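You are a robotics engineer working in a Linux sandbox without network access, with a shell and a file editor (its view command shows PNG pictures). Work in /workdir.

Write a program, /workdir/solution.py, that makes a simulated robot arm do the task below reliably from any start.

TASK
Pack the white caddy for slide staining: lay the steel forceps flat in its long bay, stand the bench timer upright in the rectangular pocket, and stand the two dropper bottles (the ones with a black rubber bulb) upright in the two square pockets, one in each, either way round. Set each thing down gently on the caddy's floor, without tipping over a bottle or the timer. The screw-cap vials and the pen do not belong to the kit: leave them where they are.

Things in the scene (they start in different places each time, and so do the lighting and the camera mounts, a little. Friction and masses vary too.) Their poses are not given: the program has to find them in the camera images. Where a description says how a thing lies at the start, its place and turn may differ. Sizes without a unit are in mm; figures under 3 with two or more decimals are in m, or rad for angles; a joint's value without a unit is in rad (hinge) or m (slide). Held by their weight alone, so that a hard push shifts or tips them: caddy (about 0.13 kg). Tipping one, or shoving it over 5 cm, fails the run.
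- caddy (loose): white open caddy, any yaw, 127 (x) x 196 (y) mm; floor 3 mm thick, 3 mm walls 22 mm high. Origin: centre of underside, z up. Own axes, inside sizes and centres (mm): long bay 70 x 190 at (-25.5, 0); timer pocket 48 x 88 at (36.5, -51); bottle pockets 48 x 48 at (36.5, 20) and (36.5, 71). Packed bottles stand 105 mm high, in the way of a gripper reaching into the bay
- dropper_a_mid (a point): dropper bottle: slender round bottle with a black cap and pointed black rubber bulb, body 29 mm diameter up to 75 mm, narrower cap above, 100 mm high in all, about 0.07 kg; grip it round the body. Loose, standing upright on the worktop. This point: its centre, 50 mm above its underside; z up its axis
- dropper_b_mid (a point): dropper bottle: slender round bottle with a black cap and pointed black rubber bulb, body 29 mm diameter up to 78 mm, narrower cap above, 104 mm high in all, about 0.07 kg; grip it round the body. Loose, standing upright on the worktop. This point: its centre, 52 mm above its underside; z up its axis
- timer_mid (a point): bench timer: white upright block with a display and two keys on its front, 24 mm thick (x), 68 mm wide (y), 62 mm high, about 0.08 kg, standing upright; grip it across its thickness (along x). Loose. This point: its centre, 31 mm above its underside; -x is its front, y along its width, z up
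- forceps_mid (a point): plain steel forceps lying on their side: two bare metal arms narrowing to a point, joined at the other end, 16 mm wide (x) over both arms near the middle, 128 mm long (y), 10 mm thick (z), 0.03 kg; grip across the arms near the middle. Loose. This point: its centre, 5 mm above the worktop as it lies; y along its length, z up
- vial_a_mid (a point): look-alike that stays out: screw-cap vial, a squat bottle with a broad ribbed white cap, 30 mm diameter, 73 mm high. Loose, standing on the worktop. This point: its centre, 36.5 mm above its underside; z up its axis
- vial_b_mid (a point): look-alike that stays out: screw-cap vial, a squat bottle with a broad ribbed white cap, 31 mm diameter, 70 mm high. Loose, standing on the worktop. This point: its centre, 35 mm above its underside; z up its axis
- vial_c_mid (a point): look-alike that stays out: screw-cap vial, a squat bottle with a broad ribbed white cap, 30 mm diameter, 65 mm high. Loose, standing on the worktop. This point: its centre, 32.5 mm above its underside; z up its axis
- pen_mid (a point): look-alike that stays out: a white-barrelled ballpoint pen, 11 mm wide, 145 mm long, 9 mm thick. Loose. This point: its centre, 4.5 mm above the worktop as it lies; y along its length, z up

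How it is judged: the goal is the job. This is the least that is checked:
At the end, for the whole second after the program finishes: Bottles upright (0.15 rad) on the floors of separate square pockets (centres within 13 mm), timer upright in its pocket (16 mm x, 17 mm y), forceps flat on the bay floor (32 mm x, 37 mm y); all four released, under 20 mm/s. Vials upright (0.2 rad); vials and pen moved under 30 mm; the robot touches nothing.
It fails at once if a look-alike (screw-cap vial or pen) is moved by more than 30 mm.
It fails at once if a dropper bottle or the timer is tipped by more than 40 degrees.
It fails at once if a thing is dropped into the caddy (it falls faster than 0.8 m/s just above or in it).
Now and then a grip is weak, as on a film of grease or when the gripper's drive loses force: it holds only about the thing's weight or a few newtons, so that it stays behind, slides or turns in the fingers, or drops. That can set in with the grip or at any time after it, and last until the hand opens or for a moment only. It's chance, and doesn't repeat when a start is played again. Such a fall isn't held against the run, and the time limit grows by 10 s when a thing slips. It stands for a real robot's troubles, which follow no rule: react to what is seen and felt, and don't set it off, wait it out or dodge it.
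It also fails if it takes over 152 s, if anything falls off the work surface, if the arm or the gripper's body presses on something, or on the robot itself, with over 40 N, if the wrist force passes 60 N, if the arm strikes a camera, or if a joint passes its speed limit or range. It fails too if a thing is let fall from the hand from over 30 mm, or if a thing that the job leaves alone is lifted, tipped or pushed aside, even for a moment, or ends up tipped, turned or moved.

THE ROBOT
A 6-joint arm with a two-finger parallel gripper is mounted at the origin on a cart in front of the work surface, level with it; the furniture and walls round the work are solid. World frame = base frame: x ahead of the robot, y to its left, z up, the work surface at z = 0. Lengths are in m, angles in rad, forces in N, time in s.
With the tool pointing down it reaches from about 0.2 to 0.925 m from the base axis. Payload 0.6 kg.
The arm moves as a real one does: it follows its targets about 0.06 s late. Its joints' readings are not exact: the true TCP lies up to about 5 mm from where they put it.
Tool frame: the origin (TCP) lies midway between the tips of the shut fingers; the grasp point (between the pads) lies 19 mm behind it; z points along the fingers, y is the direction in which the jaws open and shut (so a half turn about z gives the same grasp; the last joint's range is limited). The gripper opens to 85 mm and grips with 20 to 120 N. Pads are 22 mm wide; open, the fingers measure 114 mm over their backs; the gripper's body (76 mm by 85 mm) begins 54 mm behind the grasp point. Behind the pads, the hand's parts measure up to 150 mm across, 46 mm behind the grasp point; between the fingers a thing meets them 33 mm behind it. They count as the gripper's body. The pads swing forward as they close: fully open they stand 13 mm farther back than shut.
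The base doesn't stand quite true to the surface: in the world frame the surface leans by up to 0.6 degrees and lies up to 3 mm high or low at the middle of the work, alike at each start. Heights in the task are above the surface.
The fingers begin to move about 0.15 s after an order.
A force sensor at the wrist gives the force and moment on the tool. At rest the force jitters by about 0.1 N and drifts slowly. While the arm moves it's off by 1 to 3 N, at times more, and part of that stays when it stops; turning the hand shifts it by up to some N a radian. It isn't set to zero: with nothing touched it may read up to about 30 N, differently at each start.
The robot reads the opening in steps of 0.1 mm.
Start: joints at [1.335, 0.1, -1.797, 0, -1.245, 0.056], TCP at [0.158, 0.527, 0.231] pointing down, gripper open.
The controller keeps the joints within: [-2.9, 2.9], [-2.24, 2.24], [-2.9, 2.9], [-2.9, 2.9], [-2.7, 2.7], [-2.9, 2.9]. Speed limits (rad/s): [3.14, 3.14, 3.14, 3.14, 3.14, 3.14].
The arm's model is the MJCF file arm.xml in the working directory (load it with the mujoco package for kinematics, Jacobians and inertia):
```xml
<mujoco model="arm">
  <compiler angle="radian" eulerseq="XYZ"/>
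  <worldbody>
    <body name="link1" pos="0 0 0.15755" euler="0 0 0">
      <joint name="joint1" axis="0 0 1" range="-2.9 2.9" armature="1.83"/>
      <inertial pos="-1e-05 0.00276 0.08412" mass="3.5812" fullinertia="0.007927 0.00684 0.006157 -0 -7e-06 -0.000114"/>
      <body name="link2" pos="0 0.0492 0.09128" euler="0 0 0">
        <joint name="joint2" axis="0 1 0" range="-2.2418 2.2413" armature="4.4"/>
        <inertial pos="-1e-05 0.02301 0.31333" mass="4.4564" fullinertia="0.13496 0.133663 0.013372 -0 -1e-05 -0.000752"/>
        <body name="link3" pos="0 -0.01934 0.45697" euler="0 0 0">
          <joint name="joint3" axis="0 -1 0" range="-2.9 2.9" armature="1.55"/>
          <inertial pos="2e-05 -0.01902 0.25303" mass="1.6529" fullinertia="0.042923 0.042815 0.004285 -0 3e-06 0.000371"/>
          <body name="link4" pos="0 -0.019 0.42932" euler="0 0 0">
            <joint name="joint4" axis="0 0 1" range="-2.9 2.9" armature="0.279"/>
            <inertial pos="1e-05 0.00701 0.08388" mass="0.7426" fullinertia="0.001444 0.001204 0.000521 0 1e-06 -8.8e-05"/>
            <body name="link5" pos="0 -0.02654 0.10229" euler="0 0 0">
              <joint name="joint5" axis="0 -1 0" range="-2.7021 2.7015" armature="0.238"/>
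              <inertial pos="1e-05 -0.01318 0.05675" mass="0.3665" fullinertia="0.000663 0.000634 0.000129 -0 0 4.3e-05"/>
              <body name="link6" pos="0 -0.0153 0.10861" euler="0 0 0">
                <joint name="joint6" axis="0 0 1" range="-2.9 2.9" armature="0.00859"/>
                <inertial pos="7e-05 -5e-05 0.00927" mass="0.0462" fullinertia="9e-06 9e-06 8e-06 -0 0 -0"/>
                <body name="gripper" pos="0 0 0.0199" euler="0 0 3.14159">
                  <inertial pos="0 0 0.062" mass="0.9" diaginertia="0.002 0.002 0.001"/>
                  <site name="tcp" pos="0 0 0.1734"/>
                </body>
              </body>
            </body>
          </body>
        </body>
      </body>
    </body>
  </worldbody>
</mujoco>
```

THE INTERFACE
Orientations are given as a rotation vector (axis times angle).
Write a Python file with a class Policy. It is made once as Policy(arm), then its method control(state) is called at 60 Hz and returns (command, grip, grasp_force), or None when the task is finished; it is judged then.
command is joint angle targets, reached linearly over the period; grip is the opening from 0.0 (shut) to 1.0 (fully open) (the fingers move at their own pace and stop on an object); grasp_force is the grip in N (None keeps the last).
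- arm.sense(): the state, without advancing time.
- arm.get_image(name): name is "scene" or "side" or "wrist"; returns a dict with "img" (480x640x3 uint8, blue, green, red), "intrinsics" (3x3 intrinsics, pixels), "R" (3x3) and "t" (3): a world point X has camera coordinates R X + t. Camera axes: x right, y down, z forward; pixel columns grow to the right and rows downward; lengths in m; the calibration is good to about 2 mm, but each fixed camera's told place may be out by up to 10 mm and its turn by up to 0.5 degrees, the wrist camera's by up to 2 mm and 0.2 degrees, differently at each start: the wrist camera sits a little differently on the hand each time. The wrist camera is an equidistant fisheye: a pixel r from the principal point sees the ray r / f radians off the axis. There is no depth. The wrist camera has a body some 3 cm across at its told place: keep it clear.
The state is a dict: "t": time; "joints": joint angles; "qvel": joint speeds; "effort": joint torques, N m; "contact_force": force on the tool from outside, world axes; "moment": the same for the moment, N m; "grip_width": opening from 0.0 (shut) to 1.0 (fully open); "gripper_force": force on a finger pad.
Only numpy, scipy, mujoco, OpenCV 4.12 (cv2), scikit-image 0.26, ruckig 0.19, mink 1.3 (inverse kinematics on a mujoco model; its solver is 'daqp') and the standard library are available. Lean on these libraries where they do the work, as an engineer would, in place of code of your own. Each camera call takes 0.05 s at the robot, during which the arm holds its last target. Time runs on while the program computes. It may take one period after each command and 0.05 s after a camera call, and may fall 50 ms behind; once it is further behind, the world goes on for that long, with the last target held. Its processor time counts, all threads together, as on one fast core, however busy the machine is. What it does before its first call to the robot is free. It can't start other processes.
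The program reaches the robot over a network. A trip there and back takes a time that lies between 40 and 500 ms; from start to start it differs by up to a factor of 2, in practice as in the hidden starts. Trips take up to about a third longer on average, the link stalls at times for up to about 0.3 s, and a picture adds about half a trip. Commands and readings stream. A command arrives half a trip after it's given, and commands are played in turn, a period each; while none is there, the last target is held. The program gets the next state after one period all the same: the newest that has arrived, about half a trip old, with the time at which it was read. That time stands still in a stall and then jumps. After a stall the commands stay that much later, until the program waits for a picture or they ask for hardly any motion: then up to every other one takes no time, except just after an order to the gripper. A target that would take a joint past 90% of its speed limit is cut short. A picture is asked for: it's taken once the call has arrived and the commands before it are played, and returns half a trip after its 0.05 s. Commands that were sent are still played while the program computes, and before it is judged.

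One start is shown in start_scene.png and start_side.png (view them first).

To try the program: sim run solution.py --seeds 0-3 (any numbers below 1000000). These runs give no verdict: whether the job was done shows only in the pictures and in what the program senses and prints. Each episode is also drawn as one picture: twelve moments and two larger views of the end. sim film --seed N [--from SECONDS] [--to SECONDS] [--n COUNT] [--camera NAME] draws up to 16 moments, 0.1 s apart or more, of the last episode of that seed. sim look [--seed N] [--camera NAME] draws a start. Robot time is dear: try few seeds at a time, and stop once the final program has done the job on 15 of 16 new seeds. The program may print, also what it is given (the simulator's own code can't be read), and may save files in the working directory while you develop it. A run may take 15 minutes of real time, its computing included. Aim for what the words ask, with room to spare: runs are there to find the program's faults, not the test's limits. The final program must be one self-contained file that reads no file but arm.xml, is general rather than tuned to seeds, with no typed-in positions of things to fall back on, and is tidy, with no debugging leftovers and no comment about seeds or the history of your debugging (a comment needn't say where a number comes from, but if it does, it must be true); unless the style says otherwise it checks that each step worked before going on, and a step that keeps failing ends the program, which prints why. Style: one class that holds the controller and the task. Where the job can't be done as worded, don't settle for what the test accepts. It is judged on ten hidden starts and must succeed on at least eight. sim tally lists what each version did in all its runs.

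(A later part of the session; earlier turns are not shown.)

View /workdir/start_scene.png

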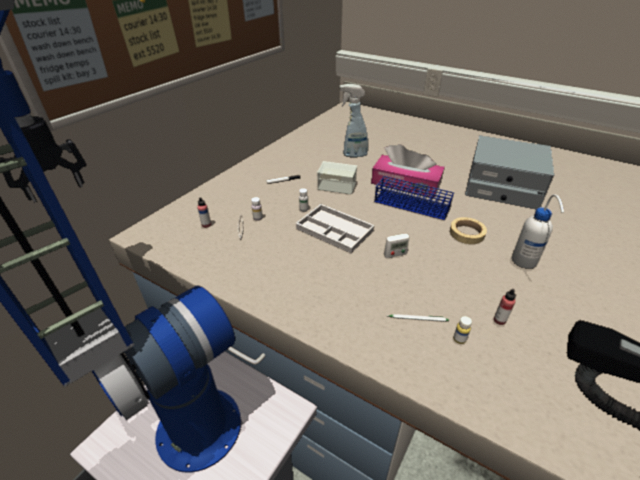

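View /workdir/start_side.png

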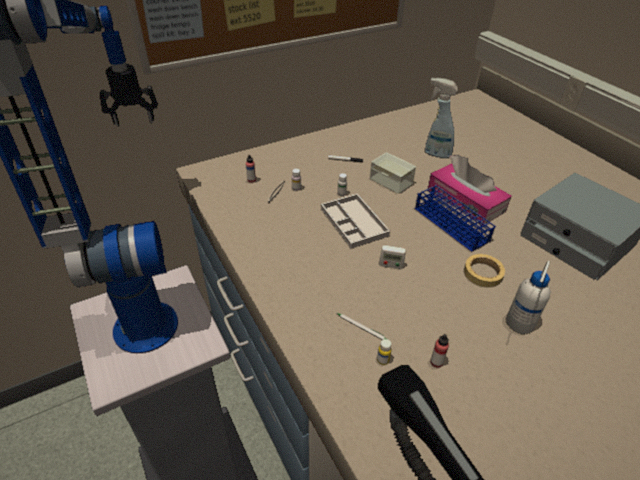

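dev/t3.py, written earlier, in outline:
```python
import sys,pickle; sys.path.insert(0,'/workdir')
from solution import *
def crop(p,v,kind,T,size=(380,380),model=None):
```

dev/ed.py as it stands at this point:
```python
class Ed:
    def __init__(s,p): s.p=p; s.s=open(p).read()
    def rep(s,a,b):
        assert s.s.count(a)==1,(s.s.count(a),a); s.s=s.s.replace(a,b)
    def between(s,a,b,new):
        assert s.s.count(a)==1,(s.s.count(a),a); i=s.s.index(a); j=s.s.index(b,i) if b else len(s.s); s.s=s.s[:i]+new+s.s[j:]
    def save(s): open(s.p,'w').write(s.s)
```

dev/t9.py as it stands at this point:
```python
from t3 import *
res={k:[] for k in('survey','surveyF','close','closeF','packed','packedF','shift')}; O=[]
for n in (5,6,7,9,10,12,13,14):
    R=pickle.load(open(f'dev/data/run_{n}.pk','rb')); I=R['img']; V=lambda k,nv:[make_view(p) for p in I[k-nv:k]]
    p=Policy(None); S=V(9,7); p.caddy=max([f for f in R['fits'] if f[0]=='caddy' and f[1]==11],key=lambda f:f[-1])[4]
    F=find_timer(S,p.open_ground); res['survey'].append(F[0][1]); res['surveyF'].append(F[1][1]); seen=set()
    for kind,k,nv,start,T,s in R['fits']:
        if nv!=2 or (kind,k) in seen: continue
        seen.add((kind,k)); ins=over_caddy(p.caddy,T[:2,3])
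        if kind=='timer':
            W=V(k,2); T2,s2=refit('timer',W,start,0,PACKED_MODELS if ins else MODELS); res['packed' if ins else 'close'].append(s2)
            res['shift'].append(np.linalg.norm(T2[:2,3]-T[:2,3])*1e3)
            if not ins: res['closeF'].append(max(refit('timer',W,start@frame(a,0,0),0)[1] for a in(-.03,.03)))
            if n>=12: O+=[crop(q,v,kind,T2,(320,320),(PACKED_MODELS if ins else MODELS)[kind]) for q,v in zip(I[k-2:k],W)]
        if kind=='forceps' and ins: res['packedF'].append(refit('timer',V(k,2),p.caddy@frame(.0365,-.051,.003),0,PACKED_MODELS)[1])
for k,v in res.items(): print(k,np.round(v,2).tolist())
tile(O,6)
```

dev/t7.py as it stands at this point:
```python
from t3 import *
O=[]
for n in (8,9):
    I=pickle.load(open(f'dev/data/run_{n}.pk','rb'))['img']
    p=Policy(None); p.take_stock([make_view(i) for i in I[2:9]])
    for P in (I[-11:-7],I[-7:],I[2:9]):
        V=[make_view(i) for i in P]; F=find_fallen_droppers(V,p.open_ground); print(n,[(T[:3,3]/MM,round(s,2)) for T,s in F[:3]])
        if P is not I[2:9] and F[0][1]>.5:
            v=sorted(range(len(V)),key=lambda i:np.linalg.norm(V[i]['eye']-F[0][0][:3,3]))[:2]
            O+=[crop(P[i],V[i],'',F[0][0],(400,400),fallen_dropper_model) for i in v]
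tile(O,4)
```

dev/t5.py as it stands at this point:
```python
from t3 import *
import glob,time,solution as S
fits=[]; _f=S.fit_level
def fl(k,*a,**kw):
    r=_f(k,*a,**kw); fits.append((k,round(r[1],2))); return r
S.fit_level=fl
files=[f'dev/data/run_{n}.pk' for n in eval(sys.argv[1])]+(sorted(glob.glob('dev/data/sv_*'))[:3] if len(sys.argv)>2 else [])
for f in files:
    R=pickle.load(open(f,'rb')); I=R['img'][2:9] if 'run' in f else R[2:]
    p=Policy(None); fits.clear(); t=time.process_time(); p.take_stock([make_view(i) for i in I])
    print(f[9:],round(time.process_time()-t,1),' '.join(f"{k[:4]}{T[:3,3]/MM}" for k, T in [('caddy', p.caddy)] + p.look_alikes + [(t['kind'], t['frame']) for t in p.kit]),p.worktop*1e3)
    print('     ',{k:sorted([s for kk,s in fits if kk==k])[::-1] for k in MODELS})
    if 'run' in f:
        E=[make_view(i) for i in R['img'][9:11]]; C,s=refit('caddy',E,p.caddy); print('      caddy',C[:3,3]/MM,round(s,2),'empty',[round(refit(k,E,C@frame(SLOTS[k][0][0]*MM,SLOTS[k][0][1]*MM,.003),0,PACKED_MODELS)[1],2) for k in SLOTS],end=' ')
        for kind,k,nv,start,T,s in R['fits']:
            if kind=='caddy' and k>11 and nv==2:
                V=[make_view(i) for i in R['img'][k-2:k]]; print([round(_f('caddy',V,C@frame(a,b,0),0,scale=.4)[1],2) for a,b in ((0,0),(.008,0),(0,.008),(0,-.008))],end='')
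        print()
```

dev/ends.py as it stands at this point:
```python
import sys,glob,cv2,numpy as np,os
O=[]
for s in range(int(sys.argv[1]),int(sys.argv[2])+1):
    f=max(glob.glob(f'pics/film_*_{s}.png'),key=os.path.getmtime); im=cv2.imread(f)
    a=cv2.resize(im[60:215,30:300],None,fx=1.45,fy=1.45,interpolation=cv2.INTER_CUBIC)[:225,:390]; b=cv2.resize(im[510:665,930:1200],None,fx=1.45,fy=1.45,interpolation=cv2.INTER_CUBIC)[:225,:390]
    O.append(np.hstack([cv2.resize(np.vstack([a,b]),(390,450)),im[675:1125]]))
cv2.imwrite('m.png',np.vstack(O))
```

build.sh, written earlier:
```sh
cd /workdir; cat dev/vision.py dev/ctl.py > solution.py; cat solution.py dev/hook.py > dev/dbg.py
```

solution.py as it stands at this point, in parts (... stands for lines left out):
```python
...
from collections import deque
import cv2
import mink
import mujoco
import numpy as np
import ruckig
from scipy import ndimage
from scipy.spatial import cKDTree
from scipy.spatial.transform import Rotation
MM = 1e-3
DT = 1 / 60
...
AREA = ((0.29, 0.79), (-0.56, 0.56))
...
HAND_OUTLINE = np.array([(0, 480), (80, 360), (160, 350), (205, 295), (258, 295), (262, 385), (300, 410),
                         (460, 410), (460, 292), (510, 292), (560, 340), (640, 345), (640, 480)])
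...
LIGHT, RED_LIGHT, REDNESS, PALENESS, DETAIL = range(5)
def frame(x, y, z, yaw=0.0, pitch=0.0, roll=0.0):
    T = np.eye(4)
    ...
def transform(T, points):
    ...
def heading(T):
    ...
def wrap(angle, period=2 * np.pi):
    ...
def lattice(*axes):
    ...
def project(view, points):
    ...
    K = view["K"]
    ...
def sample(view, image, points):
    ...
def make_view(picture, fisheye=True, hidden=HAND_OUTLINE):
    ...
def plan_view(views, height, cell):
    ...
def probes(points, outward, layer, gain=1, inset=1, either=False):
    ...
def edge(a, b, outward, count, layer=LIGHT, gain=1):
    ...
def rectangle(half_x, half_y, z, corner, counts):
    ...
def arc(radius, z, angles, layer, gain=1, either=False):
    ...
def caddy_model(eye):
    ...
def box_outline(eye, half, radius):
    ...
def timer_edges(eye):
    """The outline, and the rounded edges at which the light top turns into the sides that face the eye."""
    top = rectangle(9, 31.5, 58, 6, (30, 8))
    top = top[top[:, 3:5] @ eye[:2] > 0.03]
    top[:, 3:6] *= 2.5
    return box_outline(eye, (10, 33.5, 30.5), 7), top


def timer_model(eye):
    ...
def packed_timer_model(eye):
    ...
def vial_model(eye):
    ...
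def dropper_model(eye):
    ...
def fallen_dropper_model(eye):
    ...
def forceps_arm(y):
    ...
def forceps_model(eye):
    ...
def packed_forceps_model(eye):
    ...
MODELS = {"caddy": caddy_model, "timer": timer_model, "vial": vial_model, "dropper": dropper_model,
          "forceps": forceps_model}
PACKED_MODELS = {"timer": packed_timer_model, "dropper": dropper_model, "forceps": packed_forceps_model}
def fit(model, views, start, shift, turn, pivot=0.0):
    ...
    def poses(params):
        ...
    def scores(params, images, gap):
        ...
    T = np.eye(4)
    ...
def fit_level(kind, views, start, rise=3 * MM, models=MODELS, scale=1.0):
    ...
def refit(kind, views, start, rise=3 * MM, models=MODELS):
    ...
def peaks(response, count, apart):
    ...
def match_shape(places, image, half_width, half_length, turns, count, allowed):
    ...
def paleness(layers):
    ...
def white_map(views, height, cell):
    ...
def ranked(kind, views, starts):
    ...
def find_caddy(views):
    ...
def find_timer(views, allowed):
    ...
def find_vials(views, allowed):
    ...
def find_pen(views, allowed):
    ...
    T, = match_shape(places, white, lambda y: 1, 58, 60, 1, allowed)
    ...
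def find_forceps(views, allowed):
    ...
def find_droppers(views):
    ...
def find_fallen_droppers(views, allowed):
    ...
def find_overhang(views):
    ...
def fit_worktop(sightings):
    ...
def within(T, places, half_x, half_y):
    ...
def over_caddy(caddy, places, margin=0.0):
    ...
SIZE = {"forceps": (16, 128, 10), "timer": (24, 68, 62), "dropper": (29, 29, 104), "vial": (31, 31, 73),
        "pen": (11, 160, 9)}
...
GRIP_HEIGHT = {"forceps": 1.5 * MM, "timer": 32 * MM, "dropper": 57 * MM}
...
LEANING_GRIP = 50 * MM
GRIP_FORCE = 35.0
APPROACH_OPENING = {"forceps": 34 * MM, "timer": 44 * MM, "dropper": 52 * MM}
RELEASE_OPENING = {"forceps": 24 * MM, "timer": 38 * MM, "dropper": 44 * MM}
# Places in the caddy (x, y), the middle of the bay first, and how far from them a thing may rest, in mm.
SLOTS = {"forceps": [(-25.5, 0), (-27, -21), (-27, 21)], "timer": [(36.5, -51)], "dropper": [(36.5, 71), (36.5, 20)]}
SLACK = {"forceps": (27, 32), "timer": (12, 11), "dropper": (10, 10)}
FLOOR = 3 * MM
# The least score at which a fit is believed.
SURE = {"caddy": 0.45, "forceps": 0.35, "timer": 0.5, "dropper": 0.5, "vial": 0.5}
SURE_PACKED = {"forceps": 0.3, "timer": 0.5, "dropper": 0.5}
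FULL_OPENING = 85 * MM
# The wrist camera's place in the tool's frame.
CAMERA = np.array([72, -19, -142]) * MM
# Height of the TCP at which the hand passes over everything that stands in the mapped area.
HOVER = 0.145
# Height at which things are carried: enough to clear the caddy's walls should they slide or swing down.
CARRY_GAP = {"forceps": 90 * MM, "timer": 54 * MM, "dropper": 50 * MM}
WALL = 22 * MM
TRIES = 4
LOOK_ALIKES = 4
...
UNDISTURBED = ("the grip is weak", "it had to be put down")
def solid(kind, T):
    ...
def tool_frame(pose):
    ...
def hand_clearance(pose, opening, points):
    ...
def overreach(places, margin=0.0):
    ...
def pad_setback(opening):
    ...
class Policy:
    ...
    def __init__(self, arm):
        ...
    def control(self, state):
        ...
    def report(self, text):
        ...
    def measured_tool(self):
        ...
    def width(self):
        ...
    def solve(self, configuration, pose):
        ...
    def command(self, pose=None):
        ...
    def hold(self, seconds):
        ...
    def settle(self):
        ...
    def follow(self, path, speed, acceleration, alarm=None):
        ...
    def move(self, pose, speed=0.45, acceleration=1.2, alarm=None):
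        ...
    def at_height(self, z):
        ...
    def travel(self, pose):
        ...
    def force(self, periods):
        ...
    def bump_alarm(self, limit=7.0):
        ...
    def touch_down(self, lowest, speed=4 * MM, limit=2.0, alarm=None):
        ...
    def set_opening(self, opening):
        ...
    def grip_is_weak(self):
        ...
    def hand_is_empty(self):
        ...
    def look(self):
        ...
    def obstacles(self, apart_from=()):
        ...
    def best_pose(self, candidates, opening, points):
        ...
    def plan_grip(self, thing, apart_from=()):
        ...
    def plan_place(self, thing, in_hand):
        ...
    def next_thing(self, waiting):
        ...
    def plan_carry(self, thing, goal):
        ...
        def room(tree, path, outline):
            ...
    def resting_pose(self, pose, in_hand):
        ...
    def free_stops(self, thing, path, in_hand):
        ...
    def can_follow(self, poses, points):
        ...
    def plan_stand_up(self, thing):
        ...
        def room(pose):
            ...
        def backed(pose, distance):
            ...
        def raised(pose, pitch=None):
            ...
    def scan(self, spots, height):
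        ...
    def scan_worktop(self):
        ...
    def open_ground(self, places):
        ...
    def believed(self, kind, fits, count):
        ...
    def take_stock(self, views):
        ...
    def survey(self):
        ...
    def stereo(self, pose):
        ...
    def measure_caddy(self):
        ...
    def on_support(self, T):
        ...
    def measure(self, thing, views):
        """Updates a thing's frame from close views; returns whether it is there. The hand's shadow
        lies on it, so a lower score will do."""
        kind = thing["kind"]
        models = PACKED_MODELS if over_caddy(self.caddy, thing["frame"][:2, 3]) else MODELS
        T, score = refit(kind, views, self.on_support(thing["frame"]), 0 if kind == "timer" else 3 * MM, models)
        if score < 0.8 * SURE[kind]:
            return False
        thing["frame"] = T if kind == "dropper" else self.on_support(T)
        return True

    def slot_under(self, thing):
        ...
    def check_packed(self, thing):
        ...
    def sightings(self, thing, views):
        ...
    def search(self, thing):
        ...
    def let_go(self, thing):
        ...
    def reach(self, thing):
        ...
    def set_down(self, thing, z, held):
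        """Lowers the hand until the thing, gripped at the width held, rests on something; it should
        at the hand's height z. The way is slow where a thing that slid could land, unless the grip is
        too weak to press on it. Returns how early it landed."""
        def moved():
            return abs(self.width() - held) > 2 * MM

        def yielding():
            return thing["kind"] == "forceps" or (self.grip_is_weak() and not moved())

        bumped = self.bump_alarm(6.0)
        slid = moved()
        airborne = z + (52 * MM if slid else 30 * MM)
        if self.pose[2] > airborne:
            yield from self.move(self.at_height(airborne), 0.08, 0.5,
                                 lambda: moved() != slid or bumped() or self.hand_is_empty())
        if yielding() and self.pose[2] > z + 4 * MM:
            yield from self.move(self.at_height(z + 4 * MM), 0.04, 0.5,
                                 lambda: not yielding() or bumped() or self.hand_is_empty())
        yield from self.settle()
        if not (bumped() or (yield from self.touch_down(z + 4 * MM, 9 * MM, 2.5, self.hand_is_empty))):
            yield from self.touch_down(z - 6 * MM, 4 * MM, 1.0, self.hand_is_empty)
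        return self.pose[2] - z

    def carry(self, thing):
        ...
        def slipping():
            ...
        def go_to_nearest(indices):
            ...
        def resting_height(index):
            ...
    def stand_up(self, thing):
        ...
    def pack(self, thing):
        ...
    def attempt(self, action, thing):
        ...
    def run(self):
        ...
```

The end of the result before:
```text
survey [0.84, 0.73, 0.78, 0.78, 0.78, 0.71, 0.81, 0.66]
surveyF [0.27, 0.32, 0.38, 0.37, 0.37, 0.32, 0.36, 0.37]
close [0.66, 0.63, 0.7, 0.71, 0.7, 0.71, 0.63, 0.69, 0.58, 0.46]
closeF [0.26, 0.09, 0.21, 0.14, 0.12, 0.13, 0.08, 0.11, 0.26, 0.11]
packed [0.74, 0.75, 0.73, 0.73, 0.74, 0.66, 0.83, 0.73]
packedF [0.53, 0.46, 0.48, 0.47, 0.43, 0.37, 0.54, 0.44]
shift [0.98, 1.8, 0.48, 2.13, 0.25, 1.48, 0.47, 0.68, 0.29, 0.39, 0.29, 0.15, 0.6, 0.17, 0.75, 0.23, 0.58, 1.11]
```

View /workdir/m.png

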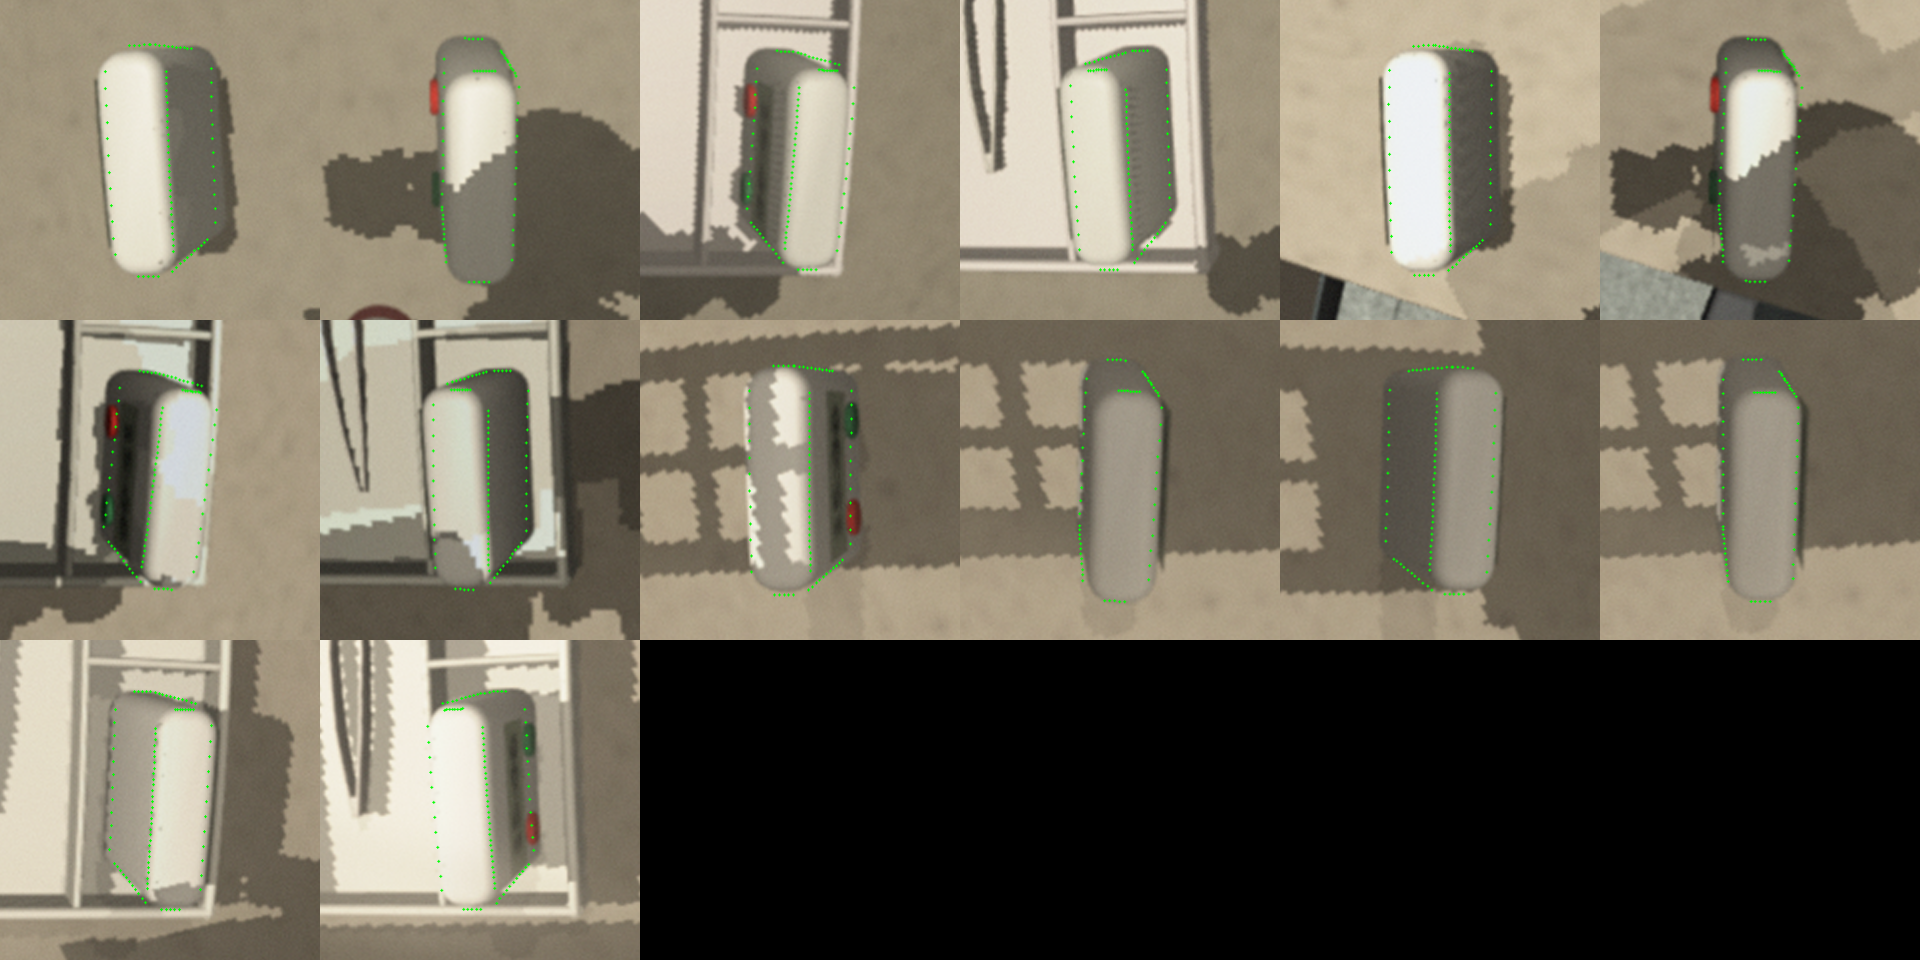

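```bash
cd /workdir; cat > dev/t10.py <<'E'
from t3 import *
import solution as S
D=[]
for n in (5,6,7,9,12,13,14):
    R=pickle.load(open(f'dev/data/run_{n}.pk','rb')); I=R['img']; seen=set()
    C=[f for f in R['fits'] if f[0]=='caddy' and f[1]==11][0][4]
    for kind,k,nv,start,T,s in R['fits']:
        if nv==2 and kind=='timer' and k not in seen and not over_caddy(C,T[:2,3]): seen.add(k); D.append(([make_view(p) for p in I[k-2:k]],T))
B=S.box_outline
def ev(h):
    S.box_outline=lambda e,a,b:B(e,h[:3],h[3]); r=[fit_level('timer',V,T,0,scale=.5)[1] for V,T in D]; return np.mean(r),min(r)
h=np.array([10,33.5,30.5,7.]); best=ev(h); print(h,best)
for it in range(3):
    for i,st in enumerate((.75,.75,1,1.5)):
        for s in(1,-1):
            g=h.copy(); g[i]+=s*st; r=ev(g)
            if r[0]>best[0]: h,best=g,r; print(h.tolist(),best); break
E
python dev/t10.py
```

```text
[10.  33.5 30.5  7. ] (np.float64(0.6418438972477537), 0.4573740941258168)
[10.75, 33.5, 30.5, 7.0] (np.float64(0.6575449108838465), 0.5292595983361249)
[10.75, 32.75, 30.5, 7.0] (np.float64(0.6725008103860538), 0.5386061409414367)
[10.75, 32.75, 31.5, 7.0] (np.float64(0.6725178079713797), 0.5726715539994806)
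```

```bash
cd /workdir/dev; python - <<'E'
from ed import Ed
e=Ed('vision.py'); e.rep('(10, 33.5, 30.5), 7)','(10.8, 32.8, 31), 6.5)'); e.save()
e=Ed('ctl.py'); e.rep('if score < 0.8 * SURE[kind]','if score < 0.75 * SURE[kind]'); e.rep('{"forceps": 0.3, "timer": 0.5,','{"forceps": 0.28, "timer": 0.56,'); e.rep('z - 6 * MM, 4 * MM','z - 7 * MM, 4 * MM'); e.save()
E
cd ..; sh dev/build.sh; python dev/t9.py; python dev/t7.py | cut -c1-90; python dev/t5.py "[11,12,13]" | grep "{"; awk 'length>120' solution.py; md5sum solution.py; sim run solution.py --seeds 110-113 | grep -v drawn; python dev/ends.py 110 113
```

View /workdir/m.png

```text
survey [0.86, 0.79, 0.79, 0.77, 0.77, 0.71, 0.85, 0.66]
surveyF [0.27, 0.36, 0.4, 0.37, 0.37, 0.33, 0.36, 0.38]
close [0.72, 0.68, 0.74, 0.69, 0.71, 0.69, 0.65, 0.68, 0.61, 0.56]
closeF [0.25, 0.08, 0.46, 0.14, 0.15, 0.14, 0.08, 0.12, 0.22, 0.18]
packed [0.78, 0.77, 0.73, 0.79, 0.79, 0.77, 0.87, 0.74]
packedF [0.53, 0.49, 0.48, 0.46, 0.46, 0.39, 0.54, 0.4]
shift [1.56, 1.7, 0.15, 2.09, 0.89, 1.85, 1.02, 1.11, 0.65, 0.99, 0.4, 0.42, 0.32, 0.19, 0.97, 0.39, 0.84, 0.87]
8 [(array([471.8, 334.4,  12.8]), 0.83), (array([546.3, 319.5,  13.6]), 0.46), (array([600
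8 [(array([471.7, 334. ,  12.2]), 0.79), (array([547.1, 323.8,  12.3]), 0.38), (array([ 33
8 [(array([ 333.2, -415.2,   18. ]), 0.27), (array([586. , 306.7,  19.4]), 0.16), (array([
9 [(array([426.6,  61. ,  11.6]), 0.71), (array([379. , 122.1,  12.6]), 0.46), (array([ 41
9 [(array([426.,  61.,  12.]), 0.65), (array([377.2, 121.3,  11.8]), 0.48), (array([ 525.7
9 [(array([ 376.5, -435.6,    6.8]), 0.18), (array([ 529.6, -321.5,   17.5]), 0.17), (arra
      {'caddy': [0.65, 0.64, 0.62, 0.47, 0.47, 0.46], 'timer': [0.68, 0.38, 0.31, 0.3], 'vial': [0.85, 0.82, 0.81, 0.15, 0.06], 'dropper': [0.81, 0.69, 0.07, 0.06], 'forceps': [0.5, 0.18, 0.17, 0.08]}
      {'caddy': [0.71, 0.71, 0.71, 0.55, 0.55, 0.55], 'timer': [0.71, 0.33, 0.32, 0.22], 'vial': [0.86, 0.82, 0.81, 0.35, 0.15], 'dropper': [0.79, 0.79, 0.15, 0.06], 'forceps': [0.47, 0.1, 0.1, 0.09]}
      {'caddy': [0.74, 0.73, 0.68, 0.51, 0.49, 0.49], 'timer': [0.85, 0.36, 0.11, 0.04], 'vial': [0.89, 0.8, 0.8, 0.37, 0.18], 'dropper': [0.94, 0.91, 0.17, 0.09], 'forceps': [0.61, 0.56, 0.13, 0.12]}
852a313440022118bf6661cd0d07cdd1  solution.py
seed 110: ran (96.29 s, 4.16 s of it while the program computed)
  peaks (forces smoothed over 0.04 s; joint_speed as a share of its limit): {'wrist_N': 8.31, 'joint_speed': 0.45}
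  printed:
      35.9 s  forceps: packed, (-0.4, -0.2) mm from the middle of its place
      53.7 s  timer: packed, (-1.0, 0.7) mm from the middle of its place
      74.3 s  dropper 1: packed, (0.7, 0.6) mm from the middle of its place
      94.8 s  dropper 2: packed, (-0.0, 0.1) mm from the middle of its place
seed 111: ran (100.68 s, 4.4 s of it while the program computed)
  peaks (forces smoothed over 0.04 s; joint_speed as a share of its limit): {'wrist_N': 8.35, 'joint_speed': 0.51}
  printed:
      35.2 s  forceps: packed, (-0.9, -2.6) mm from the middle of its place
      54.1 s  timer: packed, (0.9, -1.5) mm from the middle of its place
      59.5 s  the grip on the dropper 1 gives way
      63.4 s  dropper 1: it had to be put down
      80.3 s  dropper 1: packed, (-0.2, 0.1) mm from the middle of its place
      99.1 s  dropper 2: packed, (0.1, -0.7) mm from the middle of its place
seed 112: ran (103.73 s, 4.17 s of it while the program computed)
  peaks (forces smoothed over 0.04 s; joint_speed as a share of its limit): {'wrist_N': 10.7, 'joint_speed': 0.5}
  printed:
      35.7 s  forceps: packed, (1.5, 1.8) mm from the middle of its place
      56.7 s  timer: packed, (-0.5, 0.2) mm from the middle of its place
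      73.1 s  dropper 1: packed, (0.6, -0.2) mm from the middle of its place
      78.9 s  the grip on the dropper 2 gives way
      83.4 s  dropper 2: it had to be put down
     102.1 s  dropper 2: packed, (0.5, 0.7) mm from the middle of its place
seed 113: ran (99.32 s, 4.02 s of it while the program computed)
  peaks (forces smoothed over 0.04 s; joint_speed as a share of its limit): {'wrist_N': 8.08, 'joint_speed': 0.5}
  printed:
      35.2 s  forceps: packed, (-1.5, 1.5) mm from the middle of its place
      58.3 s  timer: packed, (-2.1, -0.3) mm from the middle of its place
      76.5 s  dropper 1: packed, (-0.0, -0.8) mm from the middle of its place
      97.8 s  dropper 2: packed, (0.3, 0.1) mm from the middle of its place
4 run
```

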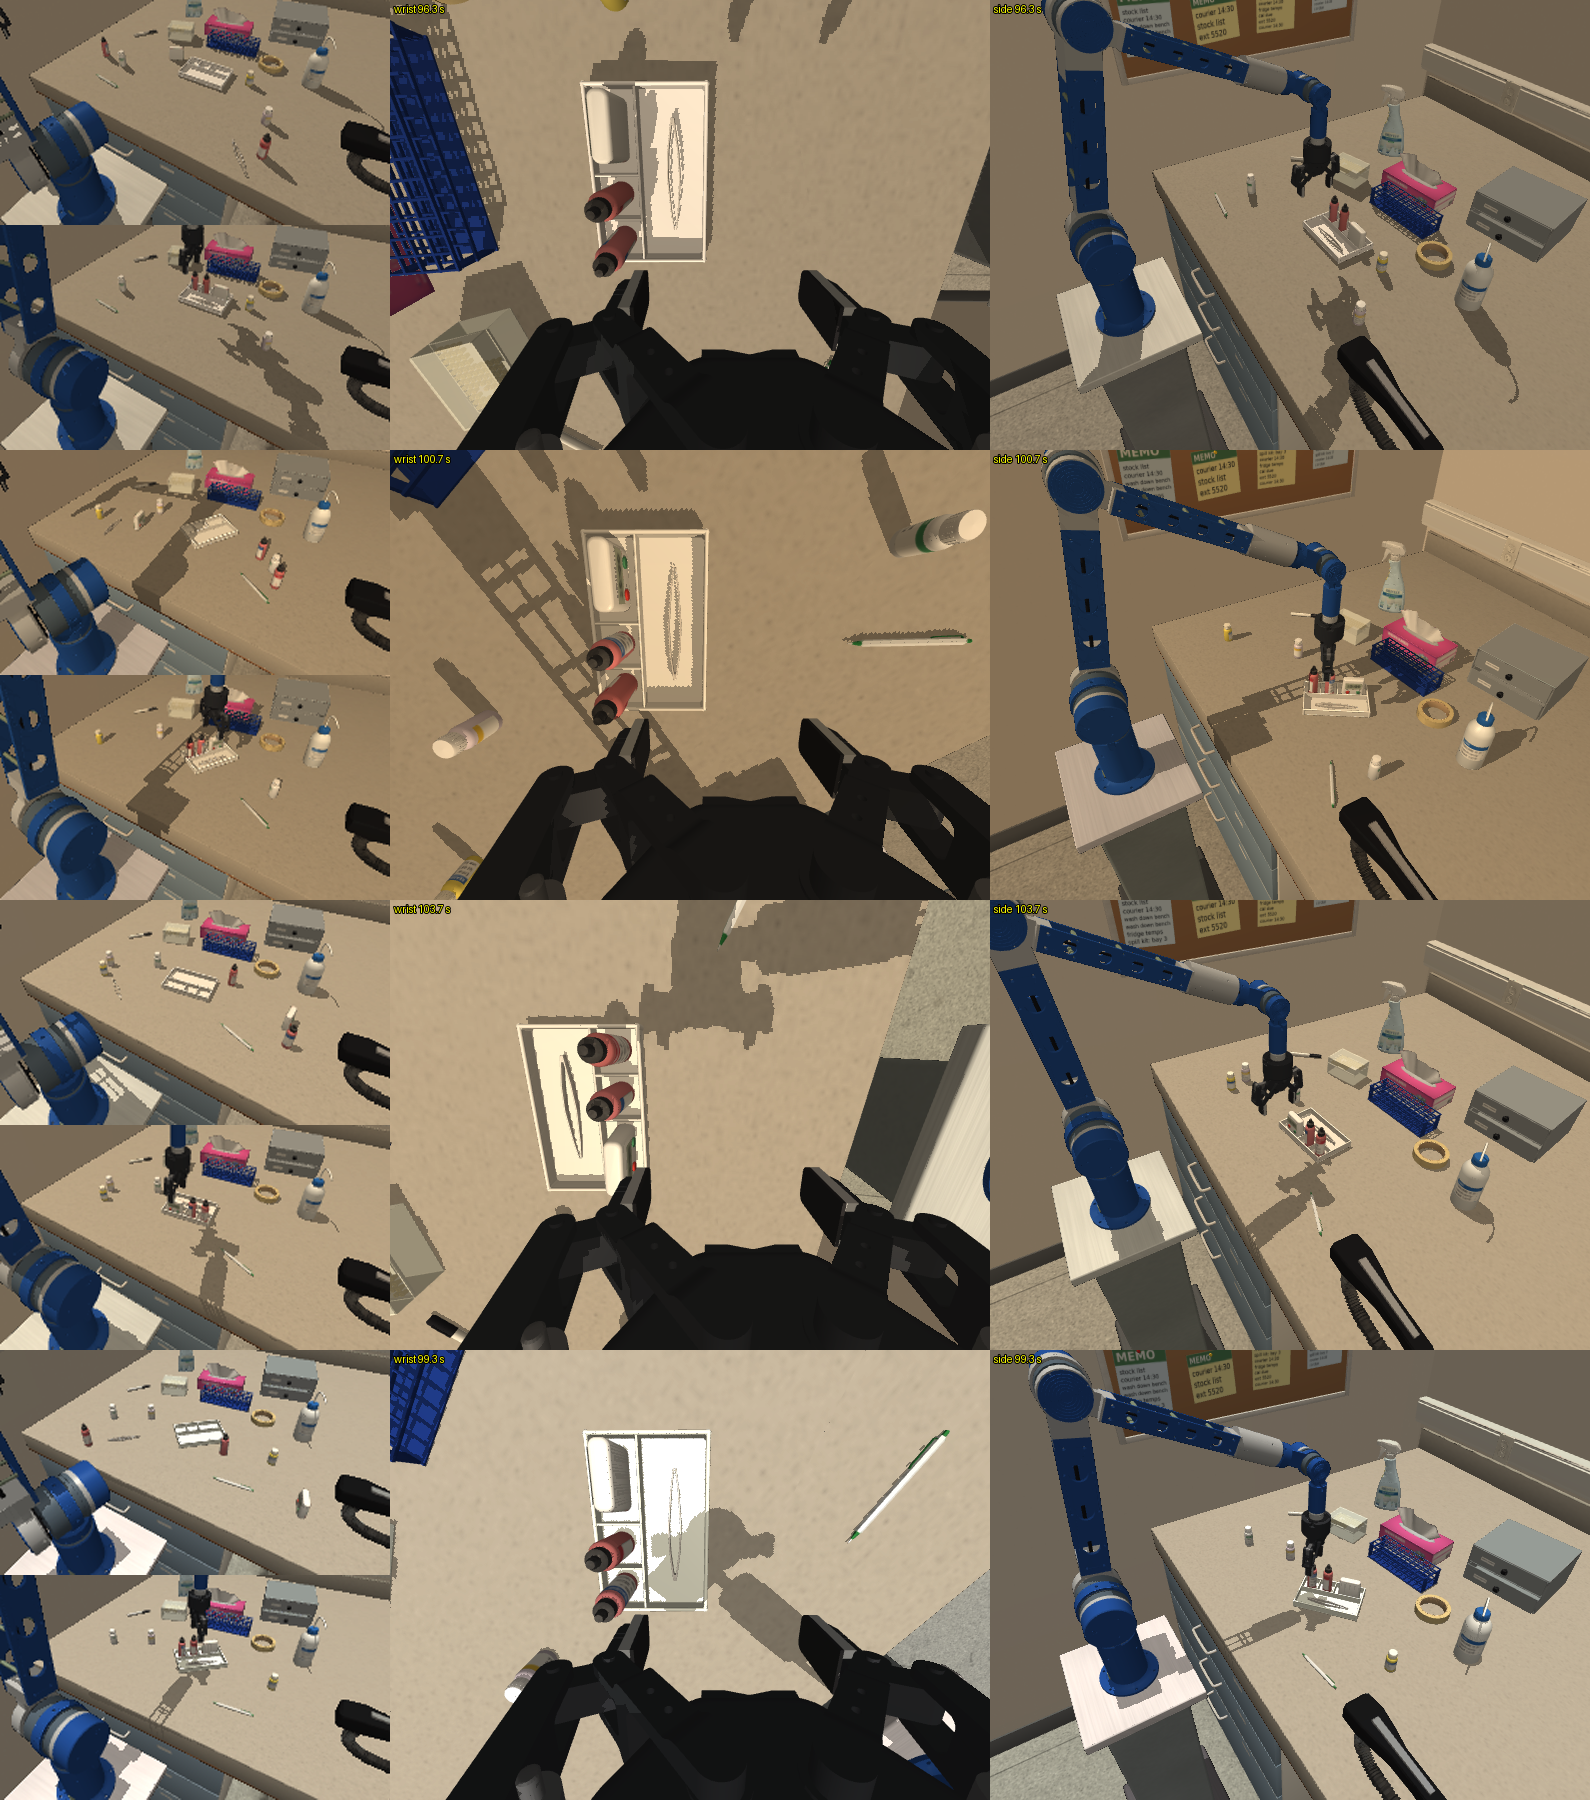

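```bash
cd /workdir; sim run solution.py --seeds 114-119 | grep -v drawn; python dev/ends.py 114 116; cp m.png m2.png; python dev/ends.py 117 119
```

View /workdir/m2.png

View /workdir/m.png

```text
seed 114: ran (101.46 s, 4.85 s of it while the program computed)
  peaks (forces smoothed over 0.04 s; joint_speed as a share of its limit): {'wrist_N': 8.29, 'joint_speed': 0.46}
  printed:
      36.4 s  forceps: packed, (-1.0, -1.5) mm from the middle of its place
      42.5 s  the grip on the timer gives way
      48.1 s  timer: it had to be put down
      64.1 s  timer: packed, (1.4, 0.7) mm from the middle of its place
      81.8 s  dropper 1: packed, (0.2, -1.4) mm from the middle of its place
      99.9 s  dropper 2: packed, (-0.0, -0.8) mm from the middle of its place
seed 115: ran (94.5 s, 5.65 s of it while the program computed)
  peaks (forces smoothed over 0.04 s; joint_speed as a share of its limit): {'wrist_N': 9.36, 'joint_speed': 0.54}
  printed:
      39.1 s  forceps: packed, (-0.8, -1.4) mm from the middle of its place
      57.0 s  timer: packed, (1.8, 1.6) mm from the middle of its place
      73.6 s  dropper 1: packed, (-0.0, -0.9) mm from the middle of its place
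      92.9 s  dropper 2: packed, (0.0, -0.2) mm from the middle of its place
seed 116: ran (70.77 s, 5.68 s of it while the program computed)
  peaks (forces smoothed over 0.04 s; joint_speed as a share of its limit): {'wrist_N': 14.85, 'joint_speed': 0.35}
  printed:
      23.9 s  the grip on the forceps gives way
      27.5 s  forceps: it had to be put down
      46.6 s  forceps: packed, (0.0, -1.2) mm from the middle of its place
      52.8 s  the grip on the timer gives way
      56.3 s  timer: it fell from the hand
    Stopped at 69.0 s: the timer cannot be found in a position to be gripped
seed 117: ran (99.12 s, 5.58 s of it while the program computed)
  peaks (forces smoothed over 0.04 s; joint_speed as a share of its limit): {'wrist_N': 8.36, 'joint_speed': 0.51}
  printed:
      38.5 s  forceps: packed, (1.3, 0.1) mm from the middle of its place
      55.4 s  timer: packed, (2.2, 0.2) mm from the middle of its place
      77.4 s  dropper 1: packed, (0.6, 1.1) mm from the middle of its place
      97.6 s  dropper 2: packed, (0.7, 1.6) mm from the middle of its place
seed 118: ran (98.57 s, 5.33 s of it while the program computed)
  peaks (forces smoothed over 0.04 s; joint_speed as a share of its limit): {'wrist_N': 9.9, 'joint_speed': 0.32}
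  printed:
      37.9 s  forceps: packed, (0.4, -0.8) mm from the middle of its place
      59.9 s  timer: packed, (2.2, -0.6) mm from the middle of its place
      78.6 s  dropper 1: packed, (0.3, 0.8) mm from the middle of its place
      96.9 s  dropper 2: packed, (-0.2, 0.5) mm from the middle of its place
seed 119: ran (110.1 s, 4.41 s of it while the program computed)
  peaks (forces smoothed over 0.04 s; joint_speed as a share of its limit): {'wrist_N': 11.95, 'joint_speed': 0.49}
  printed:
      25.4 s  the grip on the forceps gives way
      28.6 s  forceps: it had to be put down
      48.5 s  forceps: packed, (1.5, -0.2) mm from the middle of its place
      67.6 s  timer: packed, (1.7, 0.5) mm from the middle of its place
      89.3 s  dropper 1: packed, (-0.3, -0.3) mm from the middle of its place
     108.5 s  dropper 2: packed, (0.4, 1.1) mm from the middle of its place
6 run
```

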